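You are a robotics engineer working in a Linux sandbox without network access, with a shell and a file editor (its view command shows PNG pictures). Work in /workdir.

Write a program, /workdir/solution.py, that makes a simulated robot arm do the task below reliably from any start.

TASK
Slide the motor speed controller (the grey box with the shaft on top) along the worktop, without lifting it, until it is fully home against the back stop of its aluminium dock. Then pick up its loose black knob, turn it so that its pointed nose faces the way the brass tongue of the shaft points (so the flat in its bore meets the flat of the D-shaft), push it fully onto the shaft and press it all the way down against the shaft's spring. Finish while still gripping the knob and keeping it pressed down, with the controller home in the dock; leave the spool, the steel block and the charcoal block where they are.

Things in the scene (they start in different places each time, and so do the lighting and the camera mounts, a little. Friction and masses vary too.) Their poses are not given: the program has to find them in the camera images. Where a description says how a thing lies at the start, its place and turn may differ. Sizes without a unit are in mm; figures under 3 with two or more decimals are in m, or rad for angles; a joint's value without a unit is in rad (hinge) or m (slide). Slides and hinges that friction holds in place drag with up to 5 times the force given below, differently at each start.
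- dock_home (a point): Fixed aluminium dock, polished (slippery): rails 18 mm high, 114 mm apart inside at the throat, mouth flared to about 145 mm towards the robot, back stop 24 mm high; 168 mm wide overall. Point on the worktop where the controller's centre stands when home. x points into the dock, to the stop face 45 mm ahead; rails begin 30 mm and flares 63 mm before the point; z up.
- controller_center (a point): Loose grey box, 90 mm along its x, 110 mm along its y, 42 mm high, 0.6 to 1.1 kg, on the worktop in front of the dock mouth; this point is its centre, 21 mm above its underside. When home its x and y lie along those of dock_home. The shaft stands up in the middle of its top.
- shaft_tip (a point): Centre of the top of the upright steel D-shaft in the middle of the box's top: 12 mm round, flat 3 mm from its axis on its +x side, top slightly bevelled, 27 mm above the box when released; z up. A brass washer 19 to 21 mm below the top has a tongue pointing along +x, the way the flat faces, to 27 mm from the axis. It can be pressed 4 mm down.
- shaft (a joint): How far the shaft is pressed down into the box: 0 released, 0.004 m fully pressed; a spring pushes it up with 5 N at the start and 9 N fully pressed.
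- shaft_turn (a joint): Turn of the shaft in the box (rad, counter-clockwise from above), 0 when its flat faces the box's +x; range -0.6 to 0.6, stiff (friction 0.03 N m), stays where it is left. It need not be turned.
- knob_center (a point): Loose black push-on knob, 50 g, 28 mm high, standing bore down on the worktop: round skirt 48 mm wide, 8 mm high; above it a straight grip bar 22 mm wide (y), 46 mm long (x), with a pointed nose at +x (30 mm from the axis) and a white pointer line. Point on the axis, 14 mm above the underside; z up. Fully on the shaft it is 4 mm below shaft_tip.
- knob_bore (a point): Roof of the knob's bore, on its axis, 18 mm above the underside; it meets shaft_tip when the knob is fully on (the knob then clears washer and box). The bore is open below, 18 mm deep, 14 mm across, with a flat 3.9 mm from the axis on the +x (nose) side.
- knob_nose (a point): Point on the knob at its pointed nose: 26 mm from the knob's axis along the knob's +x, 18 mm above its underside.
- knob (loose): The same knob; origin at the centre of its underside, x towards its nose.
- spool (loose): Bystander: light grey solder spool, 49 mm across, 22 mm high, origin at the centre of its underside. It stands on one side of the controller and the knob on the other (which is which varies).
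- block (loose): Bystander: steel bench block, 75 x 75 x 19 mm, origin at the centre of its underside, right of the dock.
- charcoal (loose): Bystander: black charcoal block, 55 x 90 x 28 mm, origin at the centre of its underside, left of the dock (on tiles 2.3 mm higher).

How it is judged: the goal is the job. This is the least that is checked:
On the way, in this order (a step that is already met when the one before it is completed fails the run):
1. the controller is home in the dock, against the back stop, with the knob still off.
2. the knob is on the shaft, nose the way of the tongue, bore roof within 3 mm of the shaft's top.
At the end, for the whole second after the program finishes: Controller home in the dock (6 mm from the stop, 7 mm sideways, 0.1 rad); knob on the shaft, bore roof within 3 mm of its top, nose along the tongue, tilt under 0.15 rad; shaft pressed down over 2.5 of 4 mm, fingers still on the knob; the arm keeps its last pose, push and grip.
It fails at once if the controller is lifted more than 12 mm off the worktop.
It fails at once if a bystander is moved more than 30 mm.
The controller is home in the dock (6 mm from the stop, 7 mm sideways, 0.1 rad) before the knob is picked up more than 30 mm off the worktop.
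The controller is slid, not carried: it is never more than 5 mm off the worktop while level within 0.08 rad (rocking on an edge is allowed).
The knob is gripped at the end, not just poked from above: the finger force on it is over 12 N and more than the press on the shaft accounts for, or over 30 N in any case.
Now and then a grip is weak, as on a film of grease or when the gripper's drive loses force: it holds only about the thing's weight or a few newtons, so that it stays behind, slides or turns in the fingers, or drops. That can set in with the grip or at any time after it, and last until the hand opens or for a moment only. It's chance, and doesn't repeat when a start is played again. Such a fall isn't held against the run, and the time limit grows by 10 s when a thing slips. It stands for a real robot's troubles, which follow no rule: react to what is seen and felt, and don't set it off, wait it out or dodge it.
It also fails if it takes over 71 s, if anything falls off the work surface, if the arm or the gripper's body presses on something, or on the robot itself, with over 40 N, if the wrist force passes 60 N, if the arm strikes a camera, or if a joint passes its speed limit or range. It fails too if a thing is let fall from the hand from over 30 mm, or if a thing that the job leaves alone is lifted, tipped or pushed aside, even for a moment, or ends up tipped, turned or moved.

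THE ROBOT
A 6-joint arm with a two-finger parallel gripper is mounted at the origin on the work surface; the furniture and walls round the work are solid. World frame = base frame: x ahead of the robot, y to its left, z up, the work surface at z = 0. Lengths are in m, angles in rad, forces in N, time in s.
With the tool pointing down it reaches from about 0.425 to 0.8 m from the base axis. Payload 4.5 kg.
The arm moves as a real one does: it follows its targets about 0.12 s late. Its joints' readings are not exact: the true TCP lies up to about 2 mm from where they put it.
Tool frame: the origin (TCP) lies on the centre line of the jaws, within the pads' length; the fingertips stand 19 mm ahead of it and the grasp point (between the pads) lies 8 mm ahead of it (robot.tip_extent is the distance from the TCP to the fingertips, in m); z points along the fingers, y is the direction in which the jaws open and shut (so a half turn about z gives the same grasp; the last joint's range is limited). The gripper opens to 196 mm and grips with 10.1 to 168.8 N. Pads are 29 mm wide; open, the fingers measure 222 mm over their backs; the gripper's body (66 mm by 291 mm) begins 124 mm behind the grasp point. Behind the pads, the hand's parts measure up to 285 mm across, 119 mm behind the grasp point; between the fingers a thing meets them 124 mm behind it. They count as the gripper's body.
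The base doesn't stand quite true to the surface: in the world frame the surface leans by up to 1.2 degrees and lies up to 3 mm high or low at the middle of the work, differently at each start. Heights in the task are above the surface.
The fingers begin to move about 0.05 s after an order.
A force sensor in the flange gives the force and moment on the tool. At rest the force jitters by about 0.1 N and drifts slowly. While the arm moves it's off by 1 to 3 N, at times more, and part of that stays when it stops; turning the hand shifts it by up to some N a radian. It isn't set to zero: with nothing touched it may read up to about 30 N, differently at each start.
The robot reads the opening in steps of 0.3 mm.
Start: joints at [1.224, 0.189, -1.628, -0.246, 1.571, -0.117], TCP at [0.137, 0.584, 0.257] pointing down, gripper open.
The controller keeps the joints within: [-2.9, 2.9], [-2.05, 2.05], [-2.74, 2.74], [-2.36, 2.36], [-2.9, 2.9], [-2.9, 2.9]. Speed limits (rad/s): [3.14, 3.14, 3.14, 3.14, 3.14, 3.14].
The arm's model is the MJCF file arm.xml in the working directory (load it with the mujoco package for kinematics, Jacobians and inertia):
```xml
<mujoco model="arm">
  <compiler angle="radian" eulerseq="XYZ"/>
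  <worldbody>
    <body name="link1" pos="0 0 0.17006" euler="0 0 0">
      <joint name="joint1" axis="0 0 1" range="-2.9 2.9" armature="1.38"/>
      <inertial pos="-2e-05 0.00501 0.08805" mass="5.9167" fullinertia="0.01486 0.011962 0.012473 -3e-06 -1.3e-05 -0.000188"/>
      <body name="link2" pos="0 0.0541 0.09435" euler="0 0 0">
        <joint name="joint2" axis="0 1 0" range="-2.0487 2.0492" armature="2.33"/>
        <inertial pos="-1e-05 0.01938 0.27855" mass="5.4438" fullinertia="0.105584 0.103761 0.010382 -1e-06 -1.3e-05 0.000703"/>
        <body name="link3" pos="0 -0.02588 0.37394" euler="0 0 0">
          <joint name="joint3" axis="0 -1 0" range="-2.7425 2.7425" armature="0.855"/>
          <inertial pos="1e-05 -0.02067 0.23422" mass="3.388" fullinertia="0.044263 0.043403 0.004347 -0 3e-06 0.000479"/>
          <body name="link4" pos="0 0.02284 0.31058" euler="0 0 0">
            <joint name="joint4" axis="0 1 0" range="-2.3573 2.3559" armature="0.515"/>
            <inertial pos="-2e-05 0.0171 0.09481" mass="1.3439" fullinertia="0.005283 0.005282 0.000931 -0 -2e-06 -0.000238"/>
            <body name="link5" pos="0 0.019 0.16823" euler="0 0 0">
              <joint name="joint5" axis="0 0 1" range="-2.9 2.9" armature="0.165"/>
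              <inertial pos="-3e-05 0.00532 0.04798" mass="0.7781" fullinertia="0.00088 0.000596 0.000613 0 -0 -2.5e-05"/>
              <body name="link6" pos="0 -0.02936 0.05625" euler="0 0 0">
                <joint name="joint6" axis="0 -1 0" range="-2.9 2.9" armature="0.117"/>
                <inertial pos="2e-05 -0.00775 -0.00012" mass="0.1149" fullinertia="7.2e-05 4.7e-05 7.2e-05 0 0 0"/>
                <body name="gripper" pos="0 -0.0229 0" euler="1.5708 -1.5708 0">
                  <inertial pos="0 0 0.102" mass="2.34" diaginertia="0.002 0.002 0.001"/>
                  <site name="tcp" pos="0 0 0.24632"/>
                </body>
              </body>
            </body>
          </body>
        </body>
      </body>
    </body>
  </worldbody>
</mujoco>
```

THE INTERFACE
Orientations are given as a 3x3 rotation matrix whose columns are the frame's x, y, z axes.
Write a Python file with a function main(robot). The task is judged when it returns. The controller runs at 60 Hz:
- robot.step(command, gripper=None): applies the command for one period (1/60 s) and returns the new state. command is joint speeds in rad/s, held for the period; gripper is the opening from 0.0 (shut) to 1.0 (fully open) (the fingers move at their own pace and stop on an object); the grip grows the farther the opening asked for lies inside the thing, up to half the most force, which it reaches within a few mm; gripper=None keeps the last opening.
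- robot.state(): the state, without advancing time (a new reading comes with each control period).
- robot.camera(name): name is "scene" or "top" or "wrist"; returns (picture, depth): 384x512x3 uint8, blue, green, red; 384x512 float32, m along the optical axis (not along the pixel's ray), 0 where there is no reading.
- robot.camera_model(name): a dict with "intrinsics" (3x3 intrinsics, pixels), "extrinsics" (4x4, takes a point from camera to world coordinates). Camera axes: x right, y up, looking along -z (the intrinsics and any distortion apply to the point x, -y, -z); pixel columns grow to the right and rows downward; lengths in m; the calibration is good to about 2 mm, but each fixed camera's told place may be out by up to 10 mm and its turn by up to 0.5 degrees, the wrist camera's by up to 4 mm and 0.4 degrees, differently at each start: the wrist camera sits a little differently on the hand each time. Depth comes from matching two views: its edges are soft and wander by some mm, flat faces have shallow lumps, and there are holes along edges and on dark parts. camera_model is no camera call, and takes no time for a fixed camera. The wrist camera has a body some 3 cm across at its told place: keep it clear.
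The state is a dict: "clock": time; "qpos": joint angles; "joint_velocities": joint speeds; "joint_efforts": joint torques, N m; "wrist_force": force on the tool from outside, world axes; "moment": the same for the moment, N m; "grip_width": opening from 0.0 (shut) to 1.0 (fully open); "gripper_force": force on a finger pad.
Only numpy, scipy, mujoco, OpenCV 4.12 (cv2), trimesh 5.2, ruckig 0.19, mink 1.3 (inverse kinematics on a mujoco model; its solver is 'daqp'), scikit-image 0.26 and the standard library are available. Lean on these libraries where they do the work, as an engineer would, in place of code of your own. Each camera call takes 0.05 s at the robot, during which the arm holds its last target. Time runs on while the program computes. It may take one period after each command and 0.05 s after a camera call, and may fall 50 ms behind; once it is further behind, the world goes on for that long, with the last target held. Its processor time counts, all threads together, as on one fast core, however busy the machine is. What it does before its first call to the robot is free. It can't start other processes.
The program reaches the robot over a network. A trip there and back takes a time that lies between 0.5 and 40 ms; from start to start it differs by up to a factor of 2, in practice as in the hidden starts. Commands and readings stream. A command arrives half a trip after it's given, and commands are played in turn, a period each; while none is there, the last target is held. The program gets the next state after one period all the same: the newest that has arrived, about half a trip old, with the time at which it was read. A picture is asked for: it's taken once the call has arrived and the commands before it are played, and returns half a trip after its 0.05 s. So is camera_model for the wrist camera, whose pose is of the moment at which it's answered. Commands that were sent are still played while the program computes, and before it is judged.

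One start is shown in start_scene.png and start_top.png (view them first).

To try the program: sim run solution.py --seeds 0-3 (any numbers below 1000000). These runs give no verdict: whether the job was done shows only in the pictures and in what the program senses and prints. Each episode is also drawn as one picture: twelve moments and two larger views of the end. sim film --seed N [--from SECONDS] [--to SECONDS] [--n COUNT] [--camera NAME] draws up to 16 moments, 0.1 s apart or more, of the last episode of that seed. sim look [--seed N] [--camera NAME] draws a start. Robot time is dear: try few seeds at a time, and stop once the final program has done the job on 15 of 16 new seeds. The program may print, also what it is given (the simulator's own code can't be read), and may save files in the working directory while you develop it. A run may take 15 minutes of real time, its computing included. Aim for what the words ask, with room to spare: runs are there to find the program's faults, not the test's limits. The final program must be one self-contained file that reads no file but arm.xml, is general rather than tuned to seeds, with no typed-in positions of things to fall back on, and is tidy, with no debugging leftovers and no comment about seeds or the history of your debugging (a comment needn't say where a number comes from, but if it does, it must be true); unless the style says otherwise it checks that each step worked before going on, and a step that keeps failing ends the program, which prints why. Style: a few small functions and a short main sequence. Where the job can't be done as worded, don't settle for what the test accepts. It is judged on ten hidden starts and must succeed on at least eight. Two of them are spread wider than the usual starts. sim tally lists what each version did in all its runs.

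View /workdir/start_scene.png

View /workdir/start_top.png

```bash
cd /workdir; ls -la; cat arm.xml; sim --help; nproc; python -V
```

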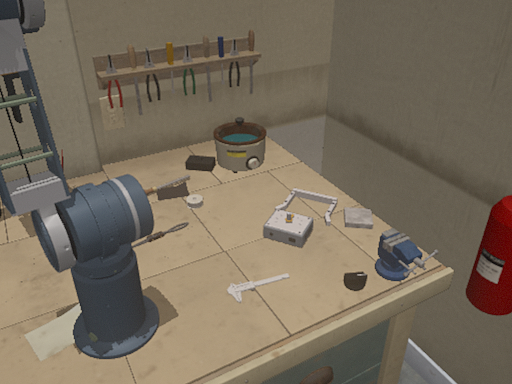

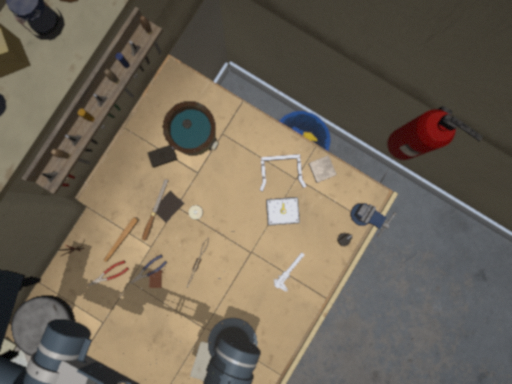

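```text
total 572
drwxr-xr-x  3 agent agent   4096 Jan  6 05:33 .
drwxr-xr-x 23 root  root    4096 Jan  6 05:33 ..
-rw-r--r--  1 agent agent   2099 Jan  1  1970 arm.xml
drwxr-xr-x  2 agent agent   4096 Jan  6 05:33 pics
-rw-r--r--  1 agent agent 292909 Jan  1  1970 start_scene.png
-rw-r--r--  1 agent agent 272177 Jan  1  1970 start_top.png
<mujoco model="arm">
  <compiler angle="radian" eulerseq="XYZ"/>
  <worldbody>
    <body name="link1" pos="0 0 0.17006" euler="0 0 0">
      <joint name="joint1" axis="0 0 1" range="-2.9 2.9" armature="1.38"/>
      <inertial pos="-2e-05 0.00501 0.08805" mass="5.9167" fullinertia="0.01486 0.011962 0.012473 -3e-06 -1.3e-05 -0.000188"/>
      <body name="link2" pos="0 0.0541 0.09435" euler="0 0 0">
        <joint name="joint2" axis="0 1 0" range="-2.0487 2.0492" armature="2.33"/>
        <inertial pos="-1e-05 0.01938 0.27855" mass="5.4438" fullinertia="0.105584 0.103761 0.010382 -1e-06 -1.3e-05 0.000703"/>
        <body name="link3" pos="0 -0.02588 0.37394" euler="0 0 0">
          <joint name="joint3" axis="0 -1 0" range="-2.7425 2.7425" armature="0.855"/>
          <inertial pos="1e-05 -0.02067 0.23422" mass="3.388" fullinertia="0.044263 0.043403 0.004347 -0 3e-06 0.000479"/>
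          <body name="link4" pos="0 0.02284 0.31058" euler="0 0 0">
            <joint name="joint4" axis="0 1 0" range="-2.3573 2.3559" armature="0.515"/>
            <inertial pos="-2e-05 0.0171 0.09481" mass="1.3439" fullinertia="0.005283 0.005282 0.000931 -0 -2e-06 -0.000238"/>
            <body name="link5" pos="0 0.019 0.16823" euler="0 0 0">
              <joint name="joint5" axis="0 0 1" range="-2.9 2.9" armature="0.165"/>
              <inertial pos="-3e-05 0.00532 0.04798" mass="0.7781" fullinertia="0.00088 0.000596 0.000613 0 -0 -2.5e-05"/>
              <body name="link6" pos="0 -0.02936 0.05625" euler="0 0 0">
                <joint name="joint6" axis="0 -1 0" range="-2.9 2.9" armature="0.117"/>
                <inertial pos="2e-05 -0.00775 -0.00012" mass="0.1149" fullinertia="7.2e-05 4.7e-05 7.2e-05 0 0 0"/>
                <body name="gripper" pos="0 -0.0229 0" euler="1.5708 -1.5708 0">
                  <inertial pos="0 0 0.102" mass="2.34" diaginertia="0.002 0.002 0.001"/>
                  <site name="tcp" pos="0 0 0.24632"/>
                </body>
              </body>
            </body>
          </body>
        </body>
      </body>
    </body>
  </worldbody>
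</mujoco>usage: sim [-h] {run,look,film,tally} ...

positional arguments:
  {run,look,film,tally}

options:
  -h, --help            show this help message and exit
4
Python 3.13.15
```

```bash
cd /workdir; for c in run look film tally; do sim $c --help; done; ls pics
cat > probe0.py <<'E'
import numpy as np, pickle, time
def main(robot):
    s=robot.state(); print(s); print([a for a in dir(robot) if not a.startswith('_')], robot.tip_extent)
    d={}
    for n in ['scene','top','wrist']:
        d[n]=(*robot.camera(n),robot.camera_model(n)); print(n,d[n][2])
    d['s']=robot.state()
    pickle.dump(d,open('data/p0_%d.pkl'%(time.time()*1000),'wb'))
E
mkdir -p data; python - <<'E'
import mujoco,numpy as np
m=mujoco.MjModel.from_xml_path('arm.xml');d=mujoco.MjData(m);d.qpos[:]=[1.224, 0.189, -1.628, -0.246, 1.571, -0.117];mujoco.mj_forward(m,d);print(d.site_xpos,d.site_xmat.reshape(3,3).round(3))
E
```

```text
usage: sim run [-h] [--seeds SEEDS] [--film] program

positional arguments:
  program

options:
  -h, --help     show this help message and exit
  --seeds SEEDS
  --film
usage: sim look [-h] [--seed SEED] [--camera CAMERA]

options:
  -h, --help       show this help message and exit
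  --seed SEED
  --camera CAMERA
usage: sim film [-h] [--seed SEED] [--from START] [--to STOP] [--n N]
                [--camera CAMERA]

options:
  -h, --help       show this help message and exit
  --seed SEED
  --from START
  --to STOP
  --n N
  --camera CAMERA
usage: sim tally [-h] [program]

positional arguments:
  program

options:
  -h, --help  show this help message and exit
[[0.13658726 0.58424616 0.25736963]] [[ 0.228  0.974 -0.   ]
 [ 0.974 -0.228 -0.   ]
 [-0.    -0.    -1.   ]]
```

```bash
cd /workdir; time sim run probe0.py --seeds 0-3; ls data pics
```

```text
seed 0: ran (1.49 s)
  peaks (forces smoothed over 0.04 s; joint_speed as a share of its limit): {'wrist_N': 0.03, 'joint_speed': 0.0}
  printed:
    {'clock': 0.0, 'qpos': array([ 1.22399988,  0.1892872 , -1.62802437, -0.2456189 ,  1.57080242,
           -0.11700354]), 'joint_velocities': array([ 0.00117918, -0.0006769 , -0.00222971, -0.00143802, -0.00214828,
           -0.00023078]), 'joint_efforts': array([-8.05750250e-02, -3.76798681e+01,  3.13120401e+01, -8.19298206e+00,
           -1.94539107e-02,  5.06278011e-03]), 'wrist_force': array([  8.30475263,  16.02569179, -26.84711274]), 'moment': array([ 0.42012843, -0.50964185, -0.17312832]), 'gripper_force': 0.0, 'grip_width': 0.999236641221374}
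    ['IKError', 'camera', 'camera_model', 'state', 'step', 'tip_extent'] 0.019
    scene {'intrinsics': array([[453.38855542,   0.        , 264.05239071],
           [  0.        , 453.38855542, 186.89742579],
           [  0.        ,   0.        ,   1.        ]]), 'extrinsics': array([[ 0.48682113,  0.47966497, -0.7300183 , -0.40498817],
           [-0.87252783,  0.22757654, -0.43232408, -0.59950534],
           [-0.04123568,  0.84742577,  0.5293101 ,  0.73415733],
           [ 0.        ,  0.        ,  0.        ,  1.        ]])}
    top {'intrinsics': array([[394.74672671,   0.        , 253.45643003],
           [  0.        , 394.74672671, 190.50142527],
           [  0.        ,   0.        ,   1.        ]]), 'extrinsics': array([[-1.65129425e-04,  9.97461143e-01, -7.12126509e-02,
             4.41704683e-01],
           [-9.99951892e-01, -8.63119646e-04, -9.77083172e-03,
            -3.81455887e-02],
           [-9.80749001e-03,  7.12076115e-02,  9.97413299e-01,
             1.38666212e+00],
           [ 0.00000000e+00,  0.00000000e+00,  0.00000000e+00,
             1.00000000e+00]])}
    wrist {'intrinsics': array([[381.95021563,   0.        , 258.02009691],
           [  0.        , 381.95021563, 191.57476269],
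           [  0.        ,   0.        ,   1.        ]]), 'extrinsics': array([[ 9.73777757e-01,  2.22484007e-01,  4.75157560e-02,
             1.77669855e-01],
           [-2.27501223e-01,  9.52051569e-01,  2.04550737e-01,
             6.50985847e-01],
           [ 2.71817632e-04, -2.09996851e-01,  9.77702025e-01,
             4.82792290e-01],
           [ 0.00000000e+00,  0.00000000e+00,  0.00000000e+00,
             1.00000000e+00]])}
seed 1: ran (1.48 s)
  peaks (forces smoothed over 0.04 s; joint_speed as a share of its limit): {'wrist_N': 0.03, 'joint_speed': 0.0}
  printed:
    {'clock': 0.0, 'qpos': array([ 1.22400723,  0.18927988, -1.6287726 , -0.24562264,  1.57080821,
           -0.11699946]), 'joint_velocities': array([-0.00054745,  0.00052741, -0.00248589,  0.00013445,  0.00283201,
            0.00209562]), 'joint_efforts': array([-6.24876063e-01, -3.70972081e+01,  2.93062938e+01, -8.23871049e+00,
           -4.27601252e-02,  1.19460373e-02]), 'wrist_force': array([  2.40416065, -15.232159  ,  -6.92166074]), 'moment': array([-0.16734755,  0.05210623, -0.15679552]), 'gripper_force': 0.0, 'grip_width': 0.999236641221374}
    ['IKError', 'camera', 'camera_model', 'state', 'step', 'tip_extent'] 0.019
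    scene {'intrinsics': array([[453.38855542,   0.        , 264.05239071],
           [  0.        , 453.38855542, 186.89742579],
           [  0.        ,   0.        ,   1.        ]]), 'extrinsics': array([[ 0.50097038,  0.47306816, -0.72473112, -0.37502233],
           [-0.86537159,  0.26153887, -0.42746864, -0.57093397],
           [-0.01267645,  0.84131085,  0.54040297,  0.75159475],
           [ 0.        ,  0.        ,  0.        ,  1.        ]])}
    top {'intrinsics': array([[394.74672671,   0.        , 253.45643003],
           [  0.        , 394.74672671, 190.50142527],
           [  0.        ,   0.        ,   1.        ]]), 'extrinsics': array([[-0.01909036,  0.99934323, -0.03080045,  0.45885172],
           [-0.99980777, -0.0189434 ,  0.00505615, -0.03038293],
           [ 0.00446936,  0.03089105,  0.99951277,  1.37729968],
           [ 0.        ,  0.        ,  0.        ,  1.        ]])}
    wrist {'intrinsics': array([[381.95021563,   0.        , 258.02009691],
           [  0.        , 381.95021563, 191.57476269],
           [  0.        ,   0.        ,   1.        ]]), 'extrinsics': array([[ 9.73779118e-01,  2.22423735e-01,  4.77693471e-02,
             1.77624355e-01],
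           [-2.27495487e-01,  9.51904310e-01,  2.05241292e-01,
             6.50879031e-01],
           [ 1.78687382e-04, -2.10726995e-01,  9.77544936e-01,
             4.82337661e-01],
           [ 0.00000000e+00,  0.00000000e+00,  0.00000000e+00,
             1.00000000e+00]])}
seed 2: ran (1.47 s)
  peaks (forces smoothed over 0.04 s; joint_speed as a share of its limit): {'wrist_N': 0.06, 'joint_speed': 0.0}
  printed:
    {'clock': 0.0, 'qpos': array([ 1.2240022 ,  0.18929055, -1.62802535, -0.24561872,  1.57079969,
           -0.11699792]), 'joint_velocities': array([-0.00079892, -0.00098032,  0.00135323,  0.00026382,  0.0014819 ,
           -0.00191124]), 'joint_efforts': array([ 5.16229739e-02, -3.78405529e+01,  3.12769404e+01, -8.17876707e+00,
           -9.18020997e-03, -9.21414479e-03]), 'wrist_force': array([ -0.62035309,  -5.84189245, -23.02733097]), 'moment': array([ 0.160903  ,  0.33025479, -0.08655753]), 'gripper_force': 0.0, 'grip_width': 0.999236641221374}
    ['IKError', 'camera', 'camera_model', 'state', 'step', 'tip_extent'] 0.019
    scene {'intrinsics': array([[453.38855542,   0.        , 264.05239071],
           [  0.        , 453.38855542, 186.89742579],
           [  0.        ,   0.        ,   1.        ]]), 'extrinsics': array([[ 0.50186011,  0.45977657, -0.73262674, -0.41378456],
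           [-0.8648769 ,  0.25582761, -0.43190298, -0.59859103],
           [-0.01115272,  0.85038682,  0.5260398 ,  0.73039413],
           [ 0.        ,  0.        ,  0.        ,  1.        ]])}
    top {'intrinsics': array([[394.74672671,   0.        , 253.45643003],
           [  0.        , 394.74672671, 190.50142527],
           [  0.        ,   0.        ,   1.        ]]), 'extrinsics': array([[-0.02998526,  0.99677513, -0.07443267,  0.42087431],
           [-0.99935153, -0.03138122, -0.01765621, -0.06087997],
           [-0.01993505,  0.07385498,  0.99706972,  1.40843569],
           [ 0.        ,  0.        ,  0.        ,  1.        ]])}
    wrist {'intrinsics': array([[381.95021563,   0.        , 258.02009691],
           [  0.        , 381.95021563, 191.57476269],
           [  0.        ,   0.        ,   1.        ]]), 'extrinsics': array([[ 9.73777271e-01,  2.22486112e-01,  4.75158568e-02,
             1.77671023e-01],
           [-2.27503301e-01,  9.52050485e-01,  2.04553468e-01,
             6.50986254e-01],
           [ 2.72811093e-04, -2.09999532e-01,  9.77701448e-01,
             4.82789923e-01],
           [ 0.00000000e+00,  0.00000000e+00,  0.00000000e+00,
             1.00000000e+00]])}
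seed 3: ran (1.47 s)
  peaks (forces smoothed over 0.04 s; joint_speed as a share of its limit): {'wrist_N': 0.06, 'joint_speed': 0.0}
  printed:
    {'clock': 0.0, 'qpos': array([ 1.2239928 ,  0.18887772, -1.62800299, -0.24561796,  1.57079548,
           -0.11700024]), 'joint_velocities': array([-0.00118217,  0.00069784,  0.00067104,  0.00203135, -0.00032805,
           -0.00152705]), 'joint_efforts': array([ 7.08062255e-01, -4.32945688e+01,  3.12616675e+01, -8.17344843e+00,
            5.76414857e-02, -1.78131885e-03]), 'wrist_force': array([ 7.5503516 , -0.04553035,  0.67547485]), 'moment': array([-0.00393478, -0.09744556, -0.05033311]), 'gripper_force': 0.0, 'grip_width': 0.999236641221374}
    ['IKError', 'camera', 'camera_model', 'state', 'step', 'tip_extent'] 0.019
    scene {'intrinsics': array([[453.38855542,   0.        , 264.05239071],
           [  0.        , 453.38855542, 186.89742579],
           [  0.        ,   0.        ,   1.        ]]), 'extrinsics': array([[ 0.52740575,  0.42302613, -0.7368121 , -0.41490883],
           [-0.8490834 ,  0.29306525, -0.43951125, -0.58002577],
           [ 0.03000927,  0.85741568,  0.51374877,  0.72254666],
           [ 0.        ,  0.        ,  0.        ,  1.        ]])}
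    top {'intrinsics': array([[394.74672671,   0.        , 253.45643003],
           [  0.        , 394.74672671, 190.50142527],
           [  0.        ,   0.        ,   1.        ]]), 'extrinsics': array([[-0.01227682,  0.99711858, -0.07485865,  0.41279183],
           [-0.99990059, -0.01276129, -0.00599702, -0.04957505],
           [-0.00693503,  0.07477758,  0.99717612,  1.39928243],
           [ 0.        ,  0.        ,  0.        ,  1.        ]])}
    wrist {'intrinsics': array([[381.95021563,   0.        , 258.02009691],
           [  0.        , 381.95021563, 191.57476269],
           [  0.        ,   0.        ,   1.        ]]), 'extrinsics': array([[ 9.73775599e-01,  2.22529597e-01,  4.73461829e-02,
             1.77642956e-01],
           [-2.27510369e-01,  9.52145419e-01,  2.04103242e-01,
             6.50891021e-01],
           [ 3.38561083e-04, -2.09522504e-01,  9.77803766e-01,
             4.83119805e-01],
           [ 0.00000000e+00,  0.00000000e+00,  0.00000000e+00,
             1.00000000e+00]])}
4 run
data:
p0_1799213614343.pkl
p0_1799213614347.pkl
p0_1799213614376.pkl
p0_1799213614461.pkl

pics:

real	0m5.042s
user	0m0.016s
sys	0m0.008s
```

```bash
cd /workdir; cat > v0.py <<'E'
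import pickle,glob,cv2,numpy as np
def cloud(dep,m):
    K=m['intrinsics'];E=m['extrinsics'];v,u=np.mgrid[:384,:512]
    p=np.stack([(u-K[0,2])/K[0,0]*dep,-(v-K[1,2])/K[1,1]*dep,-dep],-1)
    return p@E[:3,:3].T+E[:3,3]
if __name__=='__main__':
  rows=[]
  for f in sorted(glob.glob('data/p0*')):
    d=pickle.load(open(f,'rb'))
    im,dep,m=d['top'];P=cloud(dep,m)
    h=cv2.applyColorMap(np.clip((P[...,2]+.02)/.1*255,0,255).astype('u1'),cv2.COLORMAP_JET);h[dep==0]=0
    c=lambda a:cv2.resize(a[90:290,140:420],None,fx=2.5,fy=2.5,interpolation=cv2.INTER_CUBIC)
    rows.append(np.hstack([c(im),c(h)]))
  cv2.imwrite('a.png',np.vstack(rows[:2]));cv2.imwrite('b.png',np.vstack(rows[2:]))
  im,dep,m=d['wrist'];cv2.imwrite('c.png',np.hstack([im,d['scene'][0]]))
E
python v0.py
```

View /workdir/a.png

View /workdir/b.png

View /workdir/c.png

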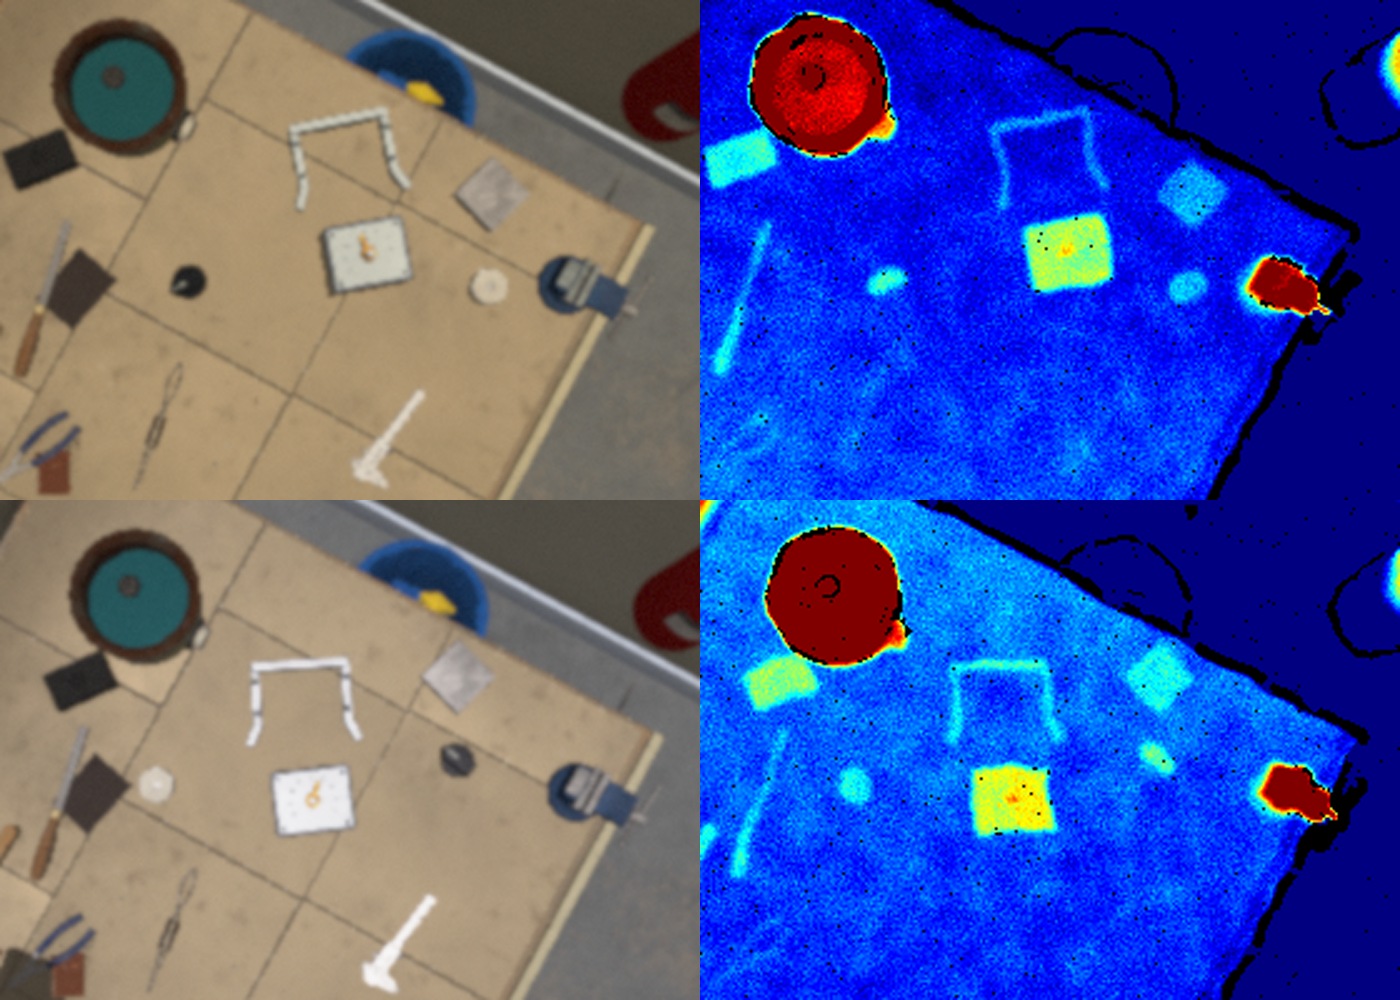

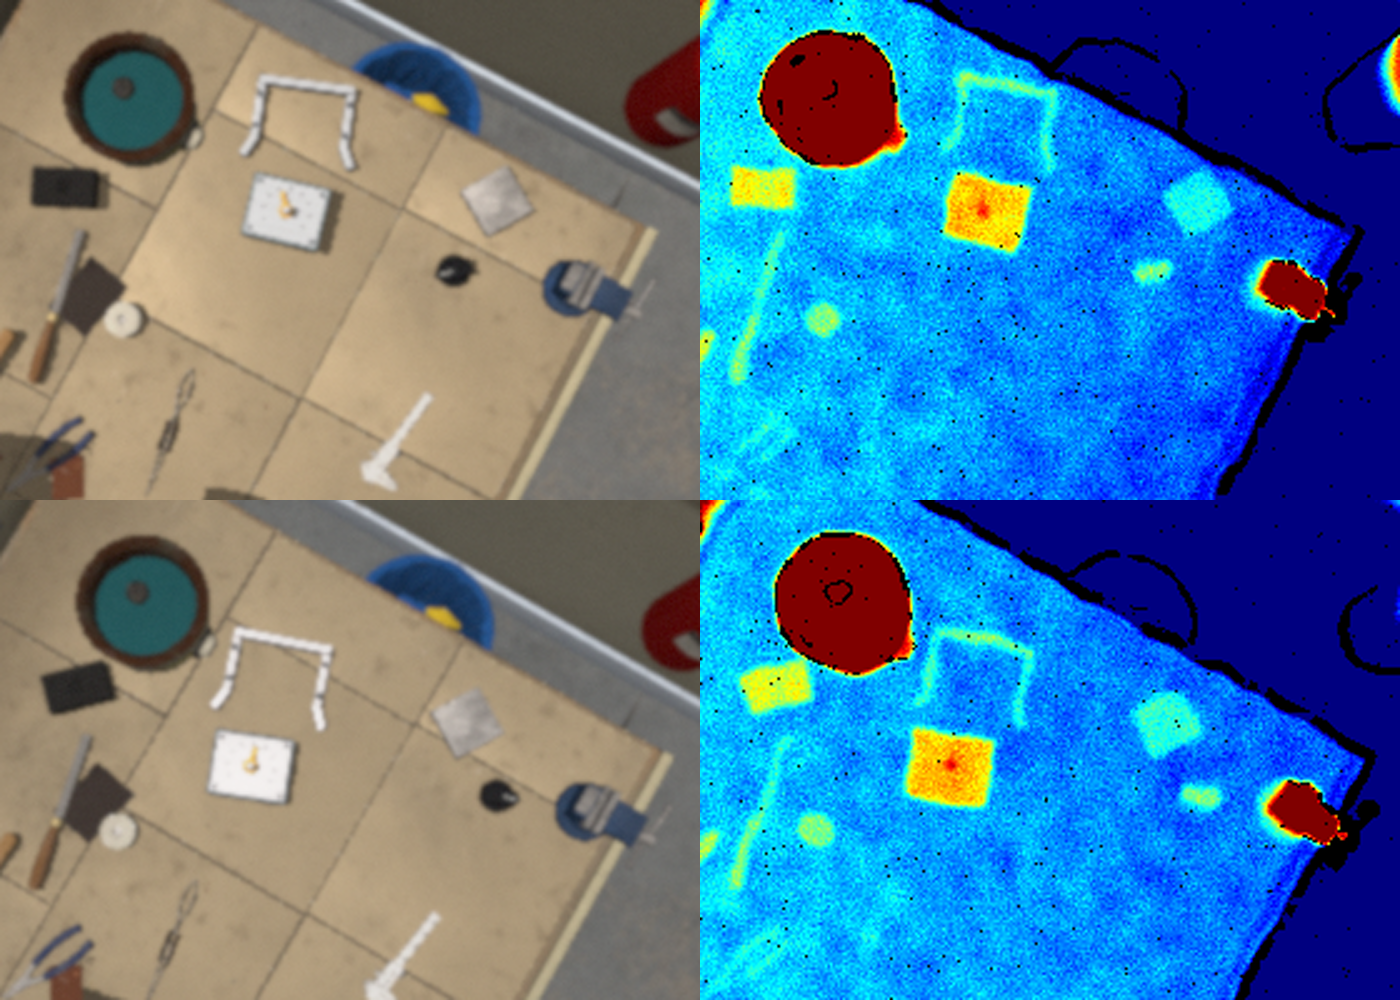

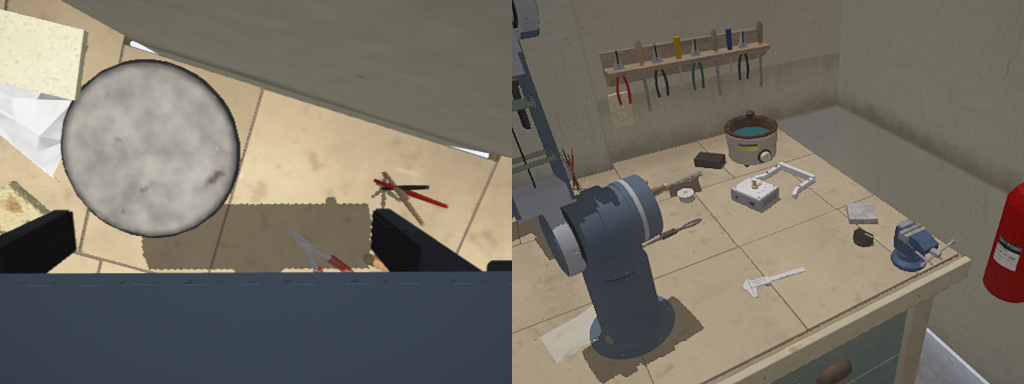

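```bash
cd /workdir; cat > v1.py <<'E'
from v0 import *
import matplotlib
E
cat > v1.py <<'E'
from v0 import *
out=[]
for f in sorted(glob.glob('data/p0*'))[::3]:
    d=pickle.load(open(f,'rb'))
    H=np.full((280,320),-1.)
    for n in ['top','scene']:
        im,dep,m=d[n];P=cloud(dep,m)[dep>0]
        i=((1.1-P[:,0])/.005).astype(int);j=((1.0-P[:,1])/.005).astype(int);k=(i>=0)&(i<280)&(j>=0)&(j<320)
        np.maximum.at(H,(i[k],j[k]),P[k,2])
    h=cv2.applyColorMap(np.clip(H/.3*255,0,255).astype('u1'),cv2.COLORMAP_JET);h[H<-.05]=0
    h=cv2.resize(h,None,fx=2.5,fy=2.5,interpolation=0)
    for x in np.arange(-.2,1.1,.2): cv2.line(h,(0,int((1.1-x)*500)),(800,int((1.1-x)*500)),(200,200,200));cv2.putText(h,'%.1f'%x,(0,int((1.1-x)*500)),0,.4,(255,255,255))
    for y in np.arange(-.6,1,.2): cv2.line(h,(int((1-y)*500),0),(int((1-y)*500),700),(200,200,200));cv2.putText(h,'%.1f'%y,(int((1-y)*500),12),0,.4,(255,255,255))
    out.append(h)
    P=cloud(*d['top'][1:])
    for nm,(a,b,c,e) in dict(pot=(95,160,160,230),vise=(190,235,345,400)).items(): print(nm,np.percentile(P[a:b,c:e,2][d['top'][1][a:b,c:e]>0],[50,80,90,99,100]))
cv2.imwrite('a.png',np.hstack(out))
E
python v1.py
```

View /workdir/a.png

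```text
pot [0.06575013 0.08905609 0.10481718 0.12420599 0.16658867]
vise [-0.00748198  0.05089586  0.08188556  0.08927308  0.09529406]
pot [0.08607764 0.10571198 0.1235223  0.15050195 0.17716626]
vise [0.0056123  0.04925685 0.08910039 0.10051857 0.10607462]
```

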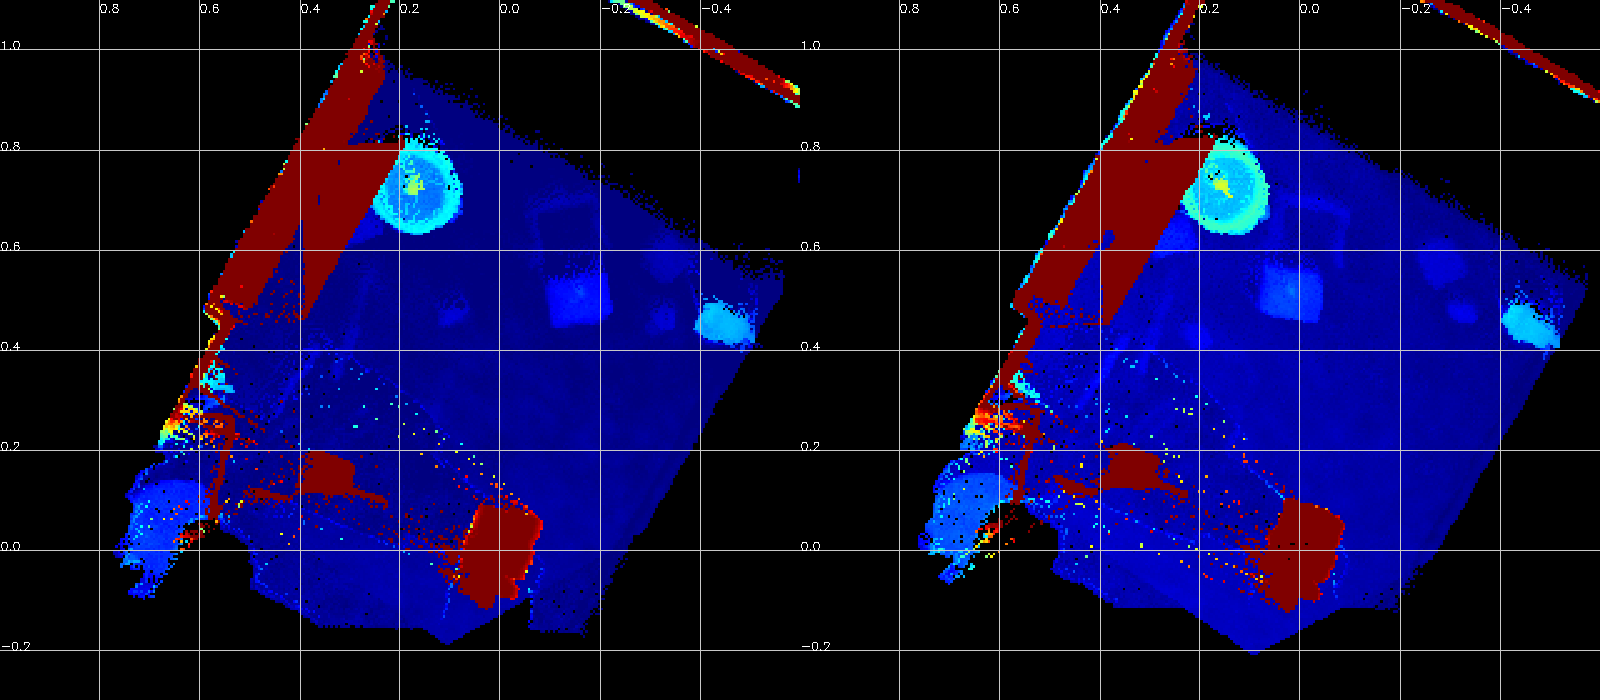

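```bash
cd /workdir; cat > v2.py <<'E'
from v0 import *
d=pickle.load(open(sorted(glob.glob('data/p0*'))[0],'rb'))
Ps=np.vstack([cloud(*d[n][1:])[d[n][1]>0] for n in ['top','scene','wrist']])
out=[]
for lo,hi in [(.12,.22),(.22,.35),(.35,.5),(.5,.65),(.65,.8),(.8,1.2)]:
    h=np.zeros((440,500,3),'u1')
    for x in np.arange(0,1.1,.2): cv2.line(h,(0,int((1.1-x)*400)),(800,int((1.1-x)*400)),(70,70,70));cv2.putText(h,'%.1f'%x,(0,int((1.1-x)*400)),0,.4,(255,255,255))
    for y in np.arange(-.4,.8,.2): cv2.line(h,(int((.8-y)*400),0),(int((.8-y)*400),700),(70,70,70));cv2.putText(h,'%.1f'%y,(int((.8-y)*400),12),0,.4,(255,255,255))
    cv2.circle(h,(320,440),240,(0,0,255))
    P=Ps[(Ps[:,2]>lo)&(Ps[:,2]<hi)]
    i=((1.1-P[:,0])*400).astype(int);j=((.8-P[:,1])*400).astype(int);k=(i>=0)&(i<440)&(j>=0)&(j<500)
    h[i[k],j[k]]=(0,255,0);cv2.putText(h,str((lo,hi)),(350,400),0,.6,(255,255,255));out.append(h)
cv2.imwrite('a.png',np.vstack([np.hstack(out[:3]),np.hstack(out[3:])]))
E
python v2.py
```

View /workdir/a.png

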